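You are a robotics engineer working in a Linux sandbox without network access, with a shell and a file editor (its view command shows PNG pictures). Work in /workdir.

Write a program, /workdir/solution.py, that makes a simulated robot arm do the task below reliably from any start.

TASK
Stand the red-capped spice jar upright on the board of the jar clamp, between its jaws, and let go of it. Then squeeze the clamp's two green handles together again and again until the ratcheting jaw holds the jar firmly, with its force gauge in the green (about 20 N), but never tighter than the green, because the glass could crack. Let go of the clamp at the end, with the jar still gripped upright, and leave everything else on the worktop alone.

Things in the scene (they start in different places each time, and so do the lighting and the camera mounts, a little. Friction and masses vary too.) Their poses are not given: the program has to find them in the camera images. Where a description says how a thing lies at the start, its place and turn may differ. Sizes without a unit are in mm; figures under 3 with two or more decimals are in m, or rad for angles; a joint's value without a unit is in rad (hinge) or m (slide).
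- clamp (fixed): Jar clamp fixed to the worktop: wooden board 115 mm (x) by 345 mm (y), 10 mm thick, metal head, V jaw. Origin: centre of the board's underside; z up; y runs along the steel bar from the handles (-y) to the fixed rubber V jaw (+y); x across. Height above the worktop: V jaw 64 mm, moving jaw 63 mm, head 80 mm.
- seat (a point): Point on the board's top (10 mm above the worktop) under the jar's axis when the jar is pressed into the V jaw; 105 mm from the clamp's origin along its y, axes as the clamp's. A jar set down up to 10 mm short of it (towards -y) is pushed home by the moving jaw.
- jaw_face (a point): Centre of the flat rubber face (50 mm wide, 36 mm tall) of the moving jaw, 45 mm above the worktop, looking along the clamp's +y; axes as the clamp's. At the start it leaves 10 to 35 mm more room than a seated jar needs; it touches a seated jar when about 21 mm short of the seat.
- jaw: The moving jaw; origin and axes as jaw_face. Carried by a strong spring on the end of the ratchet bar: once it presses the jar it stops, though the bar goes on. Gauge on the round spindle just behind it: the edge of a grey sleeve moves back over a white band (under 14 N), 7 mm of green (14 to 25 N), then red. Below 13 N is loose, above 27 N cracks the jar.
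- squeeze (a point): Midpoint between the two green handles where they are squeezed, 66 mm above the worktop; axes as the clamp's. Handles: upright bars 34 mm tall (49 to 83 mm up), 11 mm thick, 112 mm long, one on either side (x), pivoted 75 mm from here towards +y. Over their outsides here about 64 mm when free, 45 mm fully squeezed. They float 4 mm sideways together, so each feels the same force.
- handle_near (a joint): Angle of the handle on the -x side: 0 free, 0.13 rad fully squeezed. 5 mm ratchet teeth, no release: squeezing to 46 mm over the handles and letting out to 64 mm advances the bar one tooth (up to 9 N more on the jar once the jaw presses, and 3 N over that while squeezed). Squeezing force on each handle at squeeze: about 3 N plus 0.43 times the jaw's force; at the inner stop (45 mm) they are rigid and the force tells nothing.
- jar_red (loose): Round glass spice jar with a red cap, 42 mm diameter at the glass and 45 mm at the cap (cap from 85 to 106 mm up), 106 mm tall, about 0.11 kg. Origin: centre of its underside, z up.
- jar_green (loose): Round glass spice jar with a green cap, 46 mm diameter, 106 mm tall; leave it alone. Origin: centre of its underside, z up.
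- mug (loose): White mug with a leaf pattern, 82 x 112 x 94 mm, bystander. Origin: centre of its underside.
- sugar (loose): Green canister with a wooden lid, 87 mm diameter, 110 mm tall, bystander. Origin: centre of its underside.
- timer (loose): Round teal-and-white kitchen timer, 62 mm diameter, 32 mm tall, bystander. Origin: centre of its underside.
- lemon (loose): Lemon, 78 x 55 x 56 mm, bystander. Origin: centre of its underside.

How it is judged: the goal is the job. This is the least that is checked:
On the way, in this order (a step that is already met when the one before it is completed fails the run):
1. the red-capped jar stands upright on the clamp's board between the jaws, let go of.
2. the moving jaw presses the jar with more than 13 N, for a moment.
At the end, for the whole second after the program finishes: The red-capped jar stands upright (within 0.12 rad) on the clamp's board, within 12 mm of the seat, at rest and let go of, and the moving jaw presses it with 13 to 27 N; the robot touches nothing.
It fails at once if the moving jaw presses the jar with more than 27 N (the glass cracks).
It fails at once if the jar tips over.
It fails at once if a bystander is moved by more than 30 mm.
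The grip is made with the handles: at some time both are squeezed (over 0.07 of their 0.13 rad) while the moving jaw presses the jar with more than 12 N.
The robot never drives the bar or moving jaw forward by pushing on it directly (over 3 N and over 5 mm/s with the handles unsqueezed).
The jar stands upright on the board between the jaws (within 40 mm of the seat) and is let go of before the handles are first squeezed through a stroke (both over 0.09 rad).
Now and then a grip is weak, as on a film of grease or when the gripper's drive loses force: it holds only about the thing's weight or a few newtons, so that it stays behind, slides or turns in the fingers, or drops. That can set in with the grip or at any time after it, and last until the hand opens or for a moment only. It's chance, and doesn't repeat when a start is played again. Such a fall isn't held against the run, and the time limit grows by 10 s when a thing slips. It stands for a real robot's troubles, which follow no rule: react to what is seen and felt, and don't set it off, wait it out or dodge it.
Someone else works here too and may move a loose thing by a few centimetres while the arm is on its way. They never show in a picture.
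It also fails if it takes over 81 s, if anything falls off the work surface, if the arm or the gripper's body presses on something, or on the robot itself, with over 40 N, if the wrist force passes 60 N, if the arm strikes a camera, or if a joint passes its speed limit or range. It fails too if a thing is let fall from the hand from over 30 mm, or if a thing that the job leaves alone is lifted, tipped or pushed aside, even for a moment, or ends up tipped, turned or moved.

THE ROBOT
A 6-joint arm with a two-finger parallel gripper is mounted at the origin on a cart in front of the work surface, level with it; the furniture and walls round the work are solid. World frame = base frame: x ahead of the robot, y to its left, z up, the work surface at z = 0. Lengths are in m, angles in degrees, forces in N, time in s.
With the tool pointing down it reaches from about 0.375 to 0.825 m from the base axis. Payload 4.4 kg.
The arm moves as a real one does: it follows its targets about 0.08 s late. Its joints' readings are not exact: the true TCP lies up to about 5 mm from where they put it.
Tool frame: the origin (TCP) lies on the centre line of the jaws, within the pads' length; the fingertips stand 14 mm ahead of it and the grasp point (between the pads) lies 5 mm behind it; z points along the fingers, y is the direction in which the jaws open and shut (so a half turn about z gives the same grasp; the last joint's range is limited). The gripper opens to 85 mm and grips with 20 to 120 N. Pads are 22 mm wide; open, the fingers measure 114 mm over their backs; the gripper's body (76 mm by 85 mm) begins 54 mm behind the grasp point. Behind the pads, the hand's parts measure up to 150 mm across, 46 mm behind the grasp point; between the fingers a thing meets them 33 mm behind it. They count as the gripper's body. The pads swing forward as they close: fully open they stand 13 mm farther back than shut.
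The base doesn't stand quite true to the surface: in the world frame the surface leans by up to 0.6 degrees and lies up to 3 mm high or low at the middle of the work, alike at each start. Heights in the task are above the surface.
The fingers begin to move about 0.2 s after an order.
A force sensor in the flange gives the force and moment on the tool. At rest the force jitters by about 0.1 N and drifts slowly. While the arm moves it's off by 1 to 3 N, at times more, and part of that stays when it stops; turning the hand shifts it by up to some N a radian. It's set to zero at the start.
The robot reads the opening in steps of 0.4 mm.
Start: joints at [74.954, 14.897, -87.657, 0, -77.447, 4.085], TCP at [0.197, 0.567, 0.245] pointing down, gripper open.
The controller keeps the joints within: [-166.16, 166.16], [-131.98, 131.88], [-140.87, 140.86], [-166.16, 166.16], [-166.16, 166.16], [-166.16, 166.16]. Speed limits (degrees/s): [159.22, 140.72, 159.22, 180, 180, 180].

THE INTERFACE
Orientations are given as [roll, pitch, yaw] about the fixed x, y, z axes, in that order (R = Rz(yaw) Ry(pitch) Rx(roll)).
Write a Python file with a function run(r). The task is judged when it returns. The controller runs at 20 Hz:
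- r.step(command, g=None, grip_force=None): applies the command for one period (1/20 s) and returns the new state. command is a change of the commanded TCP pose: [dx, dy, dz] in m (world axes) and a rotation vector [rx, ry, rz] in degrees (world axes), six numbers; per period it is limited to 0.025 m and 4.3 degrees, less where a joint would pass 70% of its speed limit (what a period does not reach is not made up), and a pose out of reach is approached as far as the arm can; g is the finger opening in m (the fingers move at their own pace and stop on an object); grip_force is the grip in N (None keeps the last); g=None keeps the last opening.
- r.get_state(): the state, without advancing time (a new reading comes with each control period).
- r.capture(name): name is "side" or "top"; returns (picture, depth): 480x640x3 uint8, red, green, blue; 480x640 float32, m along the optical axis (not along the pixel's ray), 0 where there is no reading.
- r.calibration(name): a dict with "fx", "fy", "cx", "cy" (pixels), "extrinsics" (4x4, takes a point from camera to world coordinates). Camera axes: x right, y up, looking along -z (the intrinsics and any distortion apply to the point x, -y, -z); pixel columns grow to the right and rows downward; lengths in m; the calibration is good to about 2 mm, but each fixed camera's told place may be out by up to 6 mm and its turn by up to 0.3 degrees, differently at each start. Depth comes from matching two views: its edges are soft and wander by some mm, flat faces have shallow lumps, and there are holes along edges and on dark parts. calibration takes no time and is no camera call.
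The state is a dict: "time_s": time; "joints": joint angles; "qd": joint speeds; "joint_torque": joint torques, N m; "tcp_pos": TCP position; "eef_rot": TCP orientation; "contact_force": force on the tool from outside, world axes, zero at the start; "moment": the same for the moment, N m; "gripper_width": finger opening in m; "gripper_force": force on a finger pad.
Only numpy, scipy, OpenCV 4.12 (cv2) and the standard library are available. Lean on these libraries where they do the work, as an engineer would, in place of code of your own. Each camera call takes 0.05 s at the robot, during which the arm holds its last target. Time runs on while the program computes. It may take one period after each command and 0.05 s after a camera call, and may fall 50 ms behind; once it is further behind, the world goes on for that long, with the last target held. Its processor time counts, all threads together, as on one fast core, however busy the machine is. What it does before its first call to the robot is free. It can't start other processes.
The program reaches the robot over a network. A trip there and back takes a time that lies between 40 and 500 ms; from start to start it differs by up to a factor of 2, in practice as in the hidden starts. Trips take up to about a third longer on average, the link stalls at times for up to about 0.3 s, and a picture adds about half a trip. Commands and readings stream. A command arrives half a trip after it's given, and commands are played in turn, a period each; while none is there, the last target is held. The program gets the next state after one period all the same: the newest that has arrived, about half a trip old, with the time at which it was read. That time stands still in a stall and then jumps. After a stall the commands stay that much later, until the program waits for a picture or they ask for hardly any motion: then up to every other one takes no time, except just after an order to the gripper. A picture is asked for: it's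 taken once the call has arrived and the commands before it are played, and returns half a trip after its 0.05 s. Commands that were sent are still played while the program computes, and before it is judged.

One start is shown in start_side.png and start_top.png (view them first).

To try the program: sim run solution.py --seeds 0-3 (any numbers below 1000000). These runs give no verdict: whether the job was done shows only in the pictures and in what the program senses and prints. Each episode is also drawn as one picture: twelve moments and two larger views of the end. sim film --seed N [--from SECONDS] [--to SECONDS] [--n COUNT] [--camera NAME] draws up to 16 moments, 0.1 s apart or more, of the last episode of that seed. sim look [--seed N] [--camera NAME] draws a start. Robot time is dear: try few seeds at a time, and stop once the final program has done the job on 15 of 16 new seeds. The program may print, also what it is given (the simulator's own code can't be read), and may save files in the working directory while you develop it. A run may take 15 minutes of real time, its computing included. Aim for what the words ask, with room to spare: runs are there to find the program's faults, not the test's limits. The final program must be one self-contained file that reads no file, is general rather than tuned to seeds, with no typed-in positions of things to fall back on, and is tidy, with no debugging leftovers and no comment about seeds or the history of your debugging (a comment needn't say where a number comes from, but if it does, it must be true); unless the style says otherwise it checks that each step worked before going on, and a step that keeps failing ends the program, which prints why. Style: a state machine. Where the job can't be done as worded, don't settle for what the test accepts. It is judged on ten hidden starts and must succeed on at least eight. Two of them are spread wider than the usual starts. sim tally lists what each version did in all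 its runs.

View /workdir/start_side.png

View /workdir/start_top.png

```bash
cd /workdir; ls -la; sim --help; nproc; python3 -c "import sys;print(sys.version)"
```

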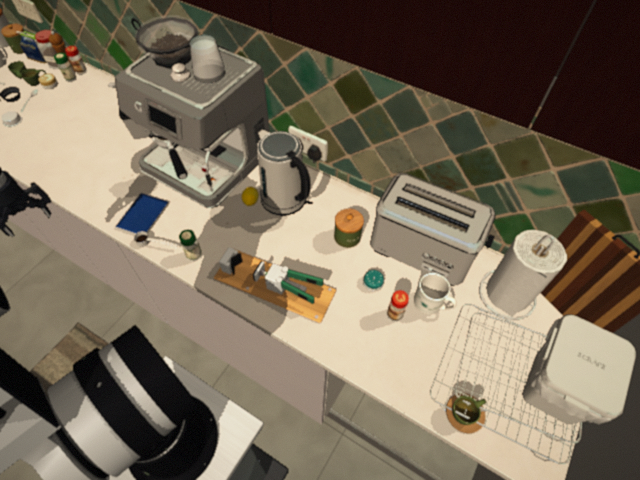

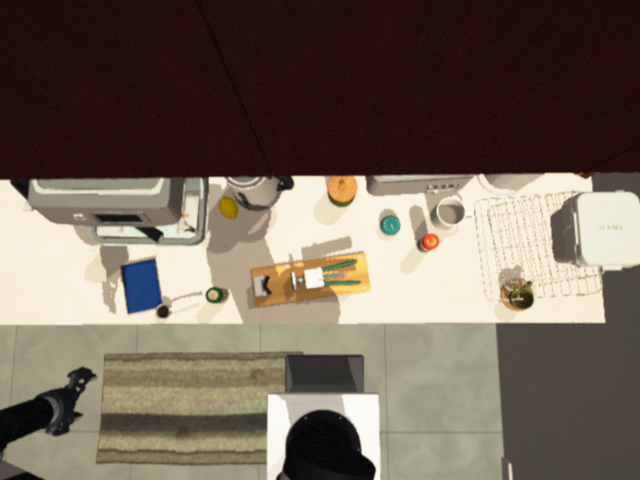

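```text
total 952
drwxr-xr-x  3 agent agent   4096 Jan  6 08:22 .
drwxr-xr-x 23 root  root    4096 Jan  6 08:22 ..
drwxr-xr-x  2 agent agent   4096 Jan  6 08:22 pics
-rw-r--r--  1 agent agent 504752 Jan  1  1970 start_side.png
-rw-r--r--  1 agent agent 451946 Jan  1  1970 start_top.png
usage: sim [-h] {run,look,film,tally} ...

positional arguments:
  {run,look,film,tally}

options:
  -h, --help            show this help message and exit
4
3.13.15 (main, Aug  5 2026, 12:25:43) [GCC 15.3.0]
```

```bash
cd /workdir; sim run --help; sim look --help; sim film --help; mkdir -p d; cat > probe.py <<'E'
import numpy as np, pickle, time
def run(r):
    s=r.get_state(); print(s)
    out={'s':s}
    for n in ('top','side'):
        out[n]=[r.capture(n) for _ in range(4)]
        out[n+'_c']=r.calibration(n)
        print(out[n+'_c'], r.get_state()['time_s'])
    import os
    k=len(os.listdir('d'))
    pickle.dump(out,open('d/p_%d.pkl'%(time.time_ns()),'wb'))
E
sim run probe.py --seeds 0-1; ls -la d pics
```

```text
usage: sim run [-h] [--seeds SEEDS] [--film] program

positional arguments:
  program

options:
  -h, --help     show this help message and exit
  --seeds SEEDS
  --film
usage: sim look [-h] [--seed SEED] [--camera CAMERA]

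options:
  -h, --help       show this help message and exit
  --seed SEED
  --camera CAMERA
usage: sim film [-h] [--seed SEED] [--from START] [--to STOP] [--n N]
                [--camera CAMERA]

options:
  -h, --help       show this help message and exit
  --seed SEED
  --from START
  --to STOP
  --n N
  --camera CAMERA
seed 0: ran (4.23 s, 0.13 s of it while the program computed)
  peaks (forces smoothed over 0.04 s; joint_speed as a share of its limit): {'wrist_N': 0.03, 'joint_speed': 0.0}
  printed:
    {'time_s': 0.0, 'joints': array([ 7.49536218e+01,  1.49252672e+01, -8.76862012e+01,  4.91343281e-03,
           -7.74466614e+01,  4.08245920e+00]), 'qd': array([ 0.0744927 , -0.04131551, -0.18559341, -0.07712918, -0.12372806,
           -0.00159383]), 'joint_torque': array([-5.35609621e-01, -5.61978641e+01,  4.66717490e+01, -1.36892830e+00,
           -2.08883453e-02,  1.23337240e-02]), 'tcp_pos': array([0.1964978 , 0.56660246, 0.24474536]), 'eef_rot': array([-1.79999350e+02,  5.83236533e-02,  7.08758222e+01]), 'contact_force': array([0., 0., 0.]), 'moment': array([-3.25480348e-05, -4.57961248e-04,  2.77025522e-04]), 'gripper_force': 0.0, 'gripper_width': 0.085344}
    {'fx': 466.7008798379818, 'fy': 466.7008798379818, 'cx': 314.59950875683126, 'cy': 232.01207676487655, 'extrinsics': array([[ 0.00265692,  0.98940474, -0.14515926,  0.42656093],
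           [-0.99997959,  0.00347205,  0.00536236,  0.02520502],
           [ 0.00580954,  0.14514205,  0.98939377,  1.36957399],
           [ 0.        ,  0.        ,  0.        ,  1.        ]])} 1.4167
    {'fx': 454.02594202974393, 'fy': 454.02594202974393, 'cx': 313.1631790403515, 'cy': 239.9125134389878, 'extrinsics': array([[ 0.49328972,  0.72709522, -0.47749115, -0.03029386],
           [-0.86971692,  0.40212574, -0.28615968, -0.38605629],
           [-0.01605385,  0.55644176,  0.83073151,  1.15963909],
           [ 0.        ,  0.        ,  0.        ,  1.        ]])} 2.825
seed 1: ran (4.23 s, 0.07 s of it while the program computed)
  peaks (forces smoothed over 0.04 s; joint_speed as a share of its limit): {'wrist_N': 0.03, 'joint_speed': 0.0}
  printed:
    {'time_s': 0.0, 'joints': array([ 7.49548931e+01,  1.49264323e+01, -8.76879741e+01,  3.64799345e-03,
           -7.74463023e+01,  4.08582185e+00]), 'qd': array([-0.03618217,  0.03670256, -0.16198837, -0.01718082,  0.18424557,
            0.13805244]), 'joint_torque': array([-5.28932288e-01, -5.62382418e+01,  4.66869890e+01, -1.36435547e+00,
            1.31378555e-02,  2.86913626e-02]), 'tcp_pos': array([0.19648894, 0.56659145, 0.24471905]), 'eef_rot': array([1.79999231e+02, 6.08081640e-02, 7.08740057e+01]), 'contact_force': array([0., 0., 0.]), 'moment': array([0.00530803, 0.00353848, 0.00200012]), 'gripper_force': 0.0, 'gripper_width': 0.085344}
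    {'fx': 466.7008798379818, 'fy': 466.7008798379818, 'cx': 314.59950875683126, 'cy': 232.01207676487655, 'extrinsics': array([[-0.01910451,  0.99249429, -0.1207895 ,  0.42629621],
           [-0.9997853 , -0.0179945 ,  0.01027379,  0.01449794],
           [ 0.00802313,  0.12095984,  0.99262498,  1.365132  ],
           [ 0.        ,  0.        ,  0.        ,  1.        ]])} 1.3083
    {'fx': 454.02594202974393, 'fy': 454.02594202974393, 'cx': 313.1631790403515, 'cy': 239.9125134389878, 'extrinsics': array([[ 0.4995022 ,  0.7352437 , -0.458164  , -0.01249948],
           [-0.86628921,  0.42003072, -0.27040192, -0.38097931],
           [-0.00636836,  0.53196889,  0.84673995,  1.18266074],
           [ 0.        ,  0.        ,  0.        ,  1.        ]])} 2.7667
2 run
d:
total 33616
drwxr-xr-x 2 agent agent     4096 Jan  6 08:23 .
drwxr-xr-x 4 agent agent     4096 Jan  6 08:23 ..
-rw-r--r-- 1 agent agent 17205241 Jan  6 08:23 p_1799223838949889676.pkl
-rw-r--r-- 1 agent agent 17205241 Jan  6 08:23 p_1799223839055299168.pkl

pics:
total 8
drwxr-xr-x 2 agent agent 4096 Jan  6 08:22 .
drwxr-xr-x 4 agent agent 4096 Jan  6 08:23 ..
```

```bash
cd /workdir; rm d/*; sed -i 's/print(s)/pass/; s/print(out.*/pass/; s/range(4)/range(3)/' probe.py; for s in 0 1 2 3 4 5 6 7; do sim run probe.py --seeds $s | head -1; mv d/p_* d/s$s.pkl; done; ls d pics
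cat > v.py <<'E'
import pickle,numpy as np,cv2
def load(s): return pickle.load(open(f'd/s{s}.pkl','rb'))
def cloud(d,c):
    v,u=np.mgrid[:480,:640]
    p=np.stack([(u-c['cx'])/c['fx']*d,-(v-c['cy'])/c['fy']*d,-d],-1)
    E=c['extrinsics']; return p@E[:3,:3].T+E[:3,3]
if __name__=='__main__':
    for n,sl in(('top',np.s_[160:340,150:510]),('side',np.s_[170:370,140:500])):
        t=[cv2.resize(load(s)[n][0][0][sl][...,::-1],None,fx=2,fy=2,interpolation=cv2.INTER_CUBIC) for s in range(8)]
        cv2.imwrite(f'{n}.png',np.vstack([np.hstack(t[i:i+2]) for i in range(0,8,2)]))
E
python3 v.py
```

View /workdir/top.png

View /workdir/side.png

```text
seed 0: ran (3.48 s, 0.08 s of it while the program computed)
seed 1: ran (3.43 s)
seed 2: ran (2.75 s)
seed 3: ran (2.95 s)
seed 4: ran (3.36 s)
seed 5: ran (3.12 s, 0.57 s of it while the program computed)
seed 6: ran (4.43 s, 1.18 s of it while the program computed)
seed 7: ran (2.57 s)
d:
s0.pkl
s1.pkl
s2.pkl
s3.pkl
s4.pkl
s5.pkl
s6.pkl
s7.pkl

pics:
```

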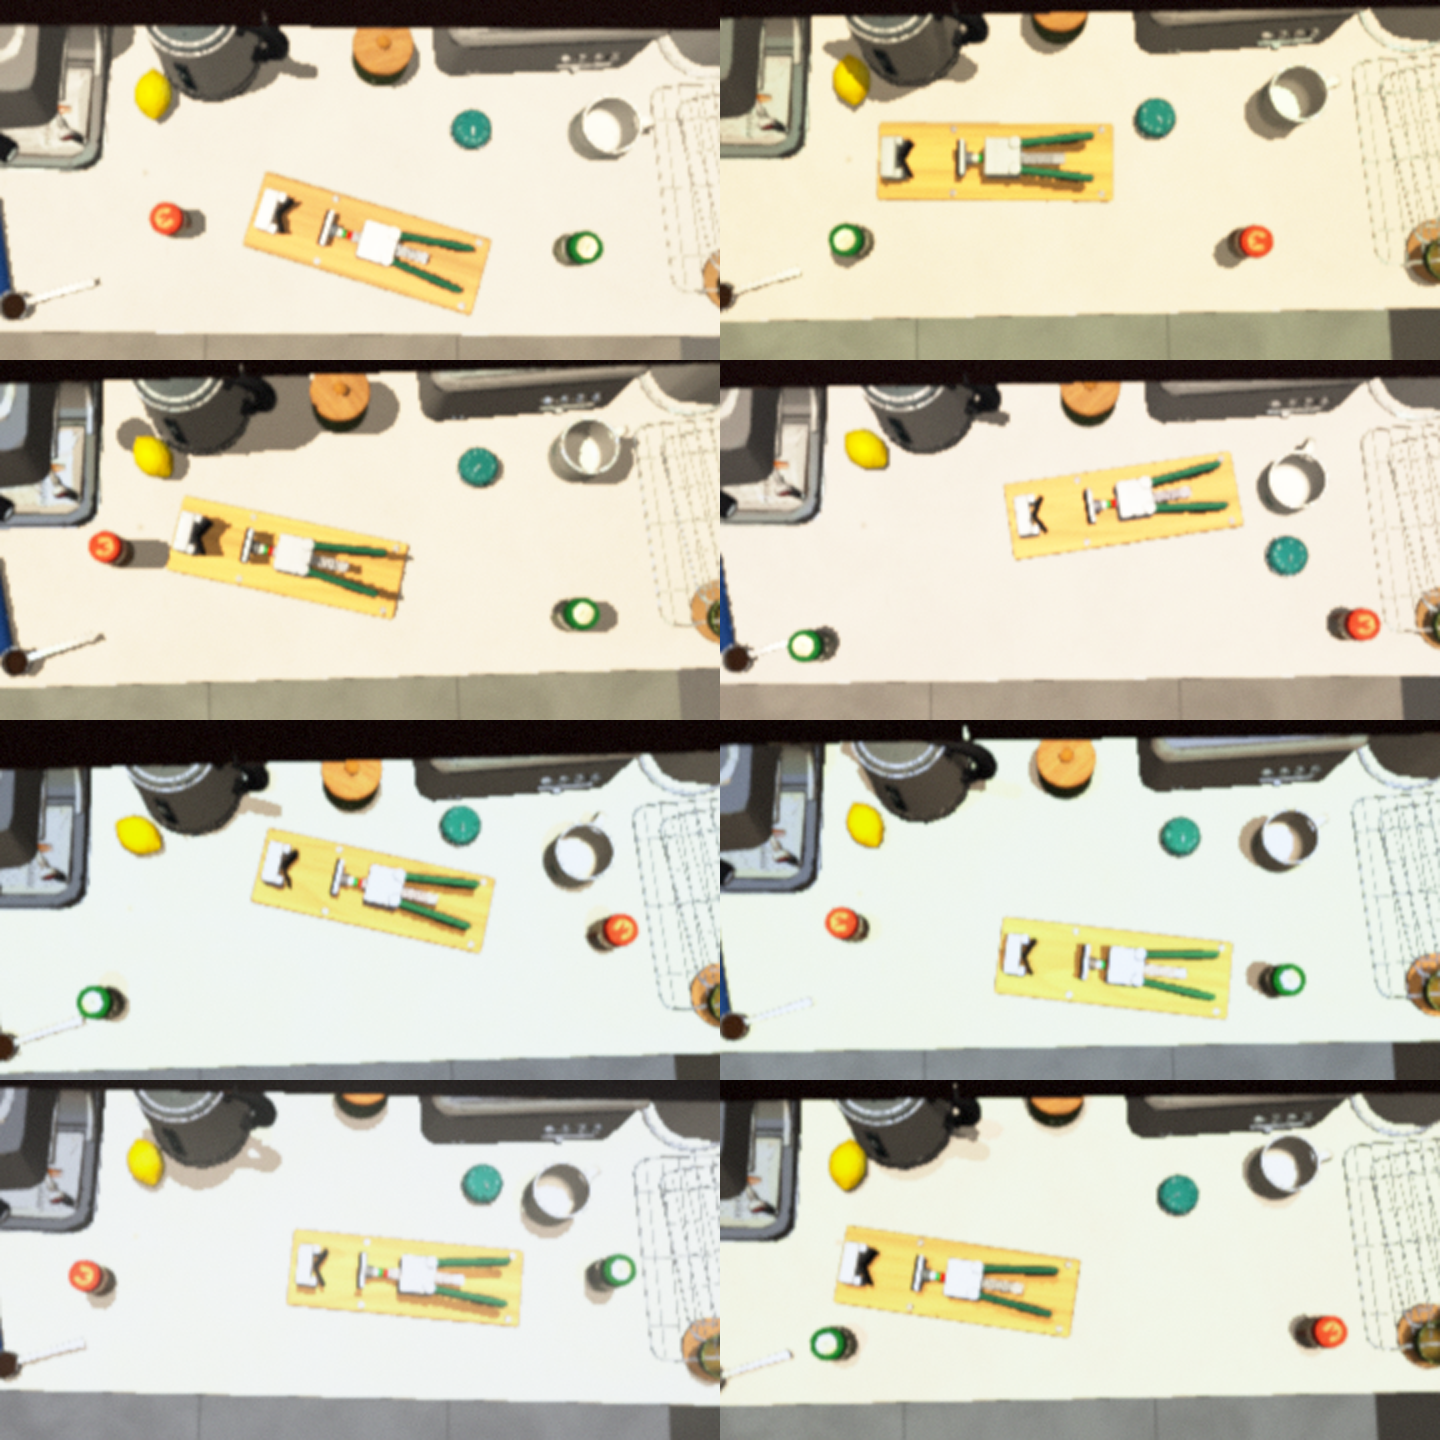

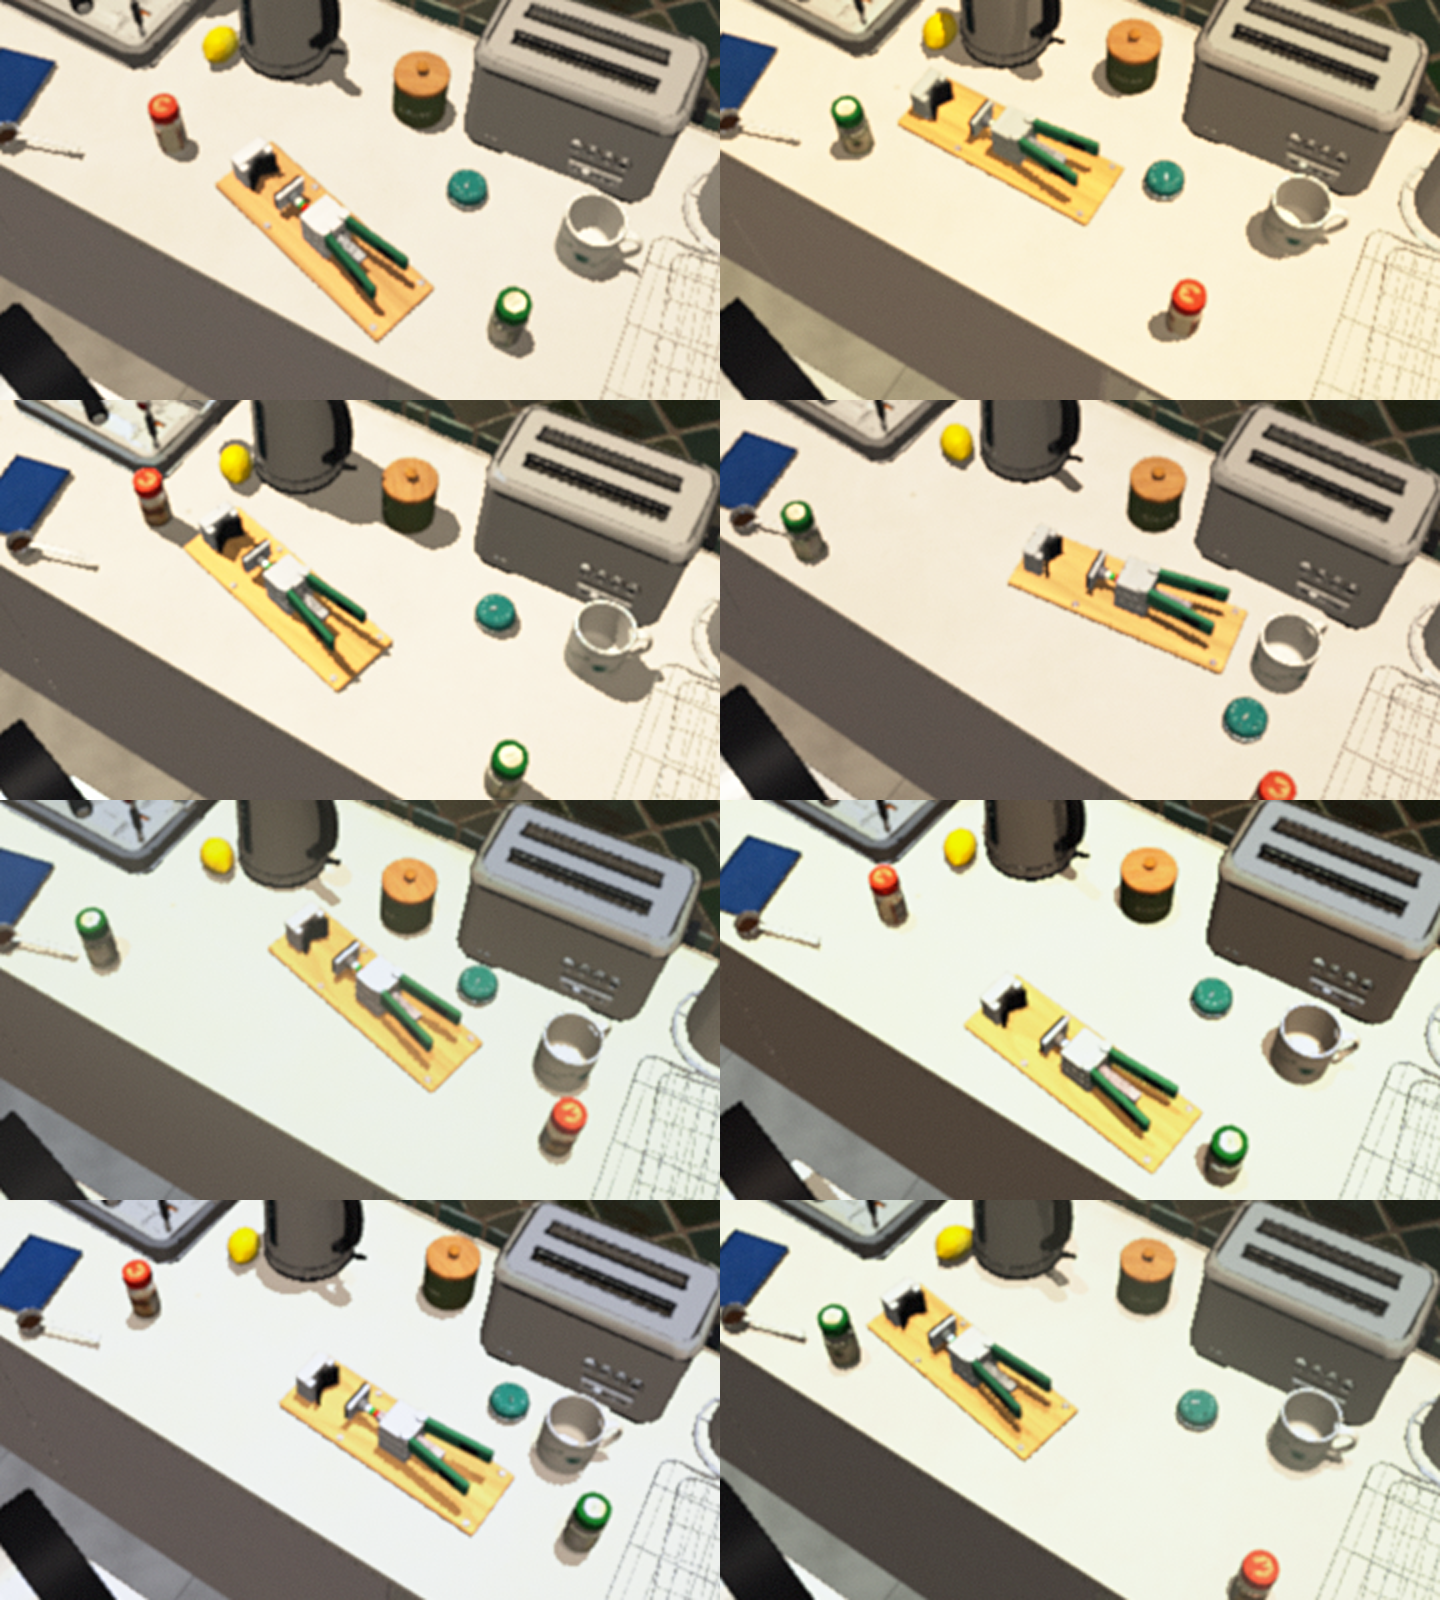

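```bash
cd /workdir; cat > v2.py <<'E'
from v import *
rows=[]
for s in (0,1):
    D=load(s)
    for n,sl in(('top',np.s_[200:330,215:415]),('side',np.s_[210:340,200:400])):
        im,d=D[n][0]; P=cloud(d,D[n+'_c'])
        z=np.clip((P[...,2]+.02)/.14*255,0,255).astype(np.uint8); zc=cv2.applyColorMap(z,cv2.COLORMAP_TURBO); zc[d==0]=0
        rows.append(np.hstack([cv2.resize(im[sl][...,::-1],None,fx=4,fy=4,interpolation=cv2.INTER_CUBIC),cv2.resize(zc[sl],None,fx=4,fy=4,interpolation=0)]))
        print(n,np.abs(D[n][0][1]-D[n][1][1])[sl].mean(),np.median(np.abs(D[n][0][1]-D[n][1][1])[sl]), np.abs(D[n][0][0].astype(int)-D[n][1][0])[sl].mean())
cv2.imwrite('a.png',np.vstack(rows[:3]))
from scipy.optimize import least_squares
for s in range(8):
    D=load(s)
    for n in('top','side'):
        im,d=D[n][0]; P=cloud(d,D[n+'_c'])
        m=(d>0)&(abs(P[...,2])<.02)&(P[...,0]>.42)&(P[...,0]<.8)&(abs(P[...,1])<.45)
        Q=P[m]; A=np.c_[Q[:,0]-.55,Q[:,1],np.ones(len(Q))]
        r=least_squares(lambda p:A@p-Q[:,2],[0,0,0],loss='cauchy',f_scale=.002)
        print(s,n,np.degrees(r.x[:2]).round(2),round(r.x[2]*1e3,1),np.median(abs(r.fun)).round(4))
D=load(0)
im,d=D['side'][0];P=cloud(d,D['side_c'])
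for uv in[(450,60),(350,100),(500,150),(300,60),(430,190),(190,70),(280,150)]: print(uv,P[uv[1],uv[0]])
im,d=D['top'][0];P=cloud(d,D['top_c'])
for v in range(100,200,10): print(v,P[v,320],P[v,100])
E
python3 v2.py
```

View /workdir/a.png

```text
top 0.049099512 0.003223896 0.747576923076923
side 0.04695337 0.0036150217 0.9508846153846154
top 0.056858502 0.003371179 0.9481666666666667
side 0.051450413 0.003627658 0.8743461538461539
0 top [-0.47 -0.28] -1.8 0.0033
0 side [-0.94 -0.04] -0.7 0.003
1 top [-0.41  0.04] -5.7 0.0032
1 side [-0.31 -0.16] -3.9 0.003
2 top [-0.22 -0.09] 3.7 0.0032
2 side [-0.09  0.12] -3.0 0.0029
3 top [-0.48 -0.48] -3.4 0.0032
3 side [ 0.12 -0.54] -1.7 0.0032
4 top [-0.18 -0.19] -5.2 0.0032
4 side [-0.07 -0.11] -3.7 0.0032
5 top [-0.79 -0.21] -1.1 0.0032
5 side [-0.91  0.03] 1.2 0.0029
6 top [-0.4  -0.43] 7.5 0.003
6 side [-0.45 -0.19] 1.0 0.003
7 top [-0.38 -0.02] -4.2 0.003
7 side [-0.53 -0.16] 2.4 0.0027
(450, 60) [-0.03029386 -0.38605629  1.15963909]
(350, 100) [0.92276054 0.05028054 0.31070191]
(500, 150) [ 0.92993596 -0.37686038  0.31276689]
(300, 60) [0.93132482 0.2164314  0.37917902]
(430, 190) [ 0.81007531 -0.25520777  0.2095796 ]
(190, 70) [0.75042287 0.46666778 0.37593673]
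(280, 150) [0.72540723 0.16811266 0.23107979]
100 [0.61315287 0.01820252 0.95329923] [0.61363641 0.22624261 0.94977821]
110 [0.612373   0.01783151 0.9318476 ] [0.42656093 0.02520502 1.36957399]
120 [0.61300553 0.01736026 0.90450863] [0.42656093 0.02520502 1.36957399]
130 [0.61238188 0.01688968 0.87727982] [0.61436015 0.26253792 0.86888101]
140 [0.61171243 0.01636293 0.84679866] [0.61267385 0.27507464 0.84063919]
150 [0.42656093 0.02520502 1.36957399] [0.42656093 0.02520502 1.36957399]
160 [0.61114407 0.01504305 0.77035987] [0.61388344 0.31255612 0.75716962]
170 [0.61403918 0.01404233 0.71221628] [0.61519754 0.33679587 0.70327097]
180 [ 0.78813941  0.00178423 -0.00784984] [0.68863167 0.49412008 0.36348009]
190 [ 0.75654693  0.00179142 -0.00564432] [0.66600012 0.49252994 0.36353195]
```

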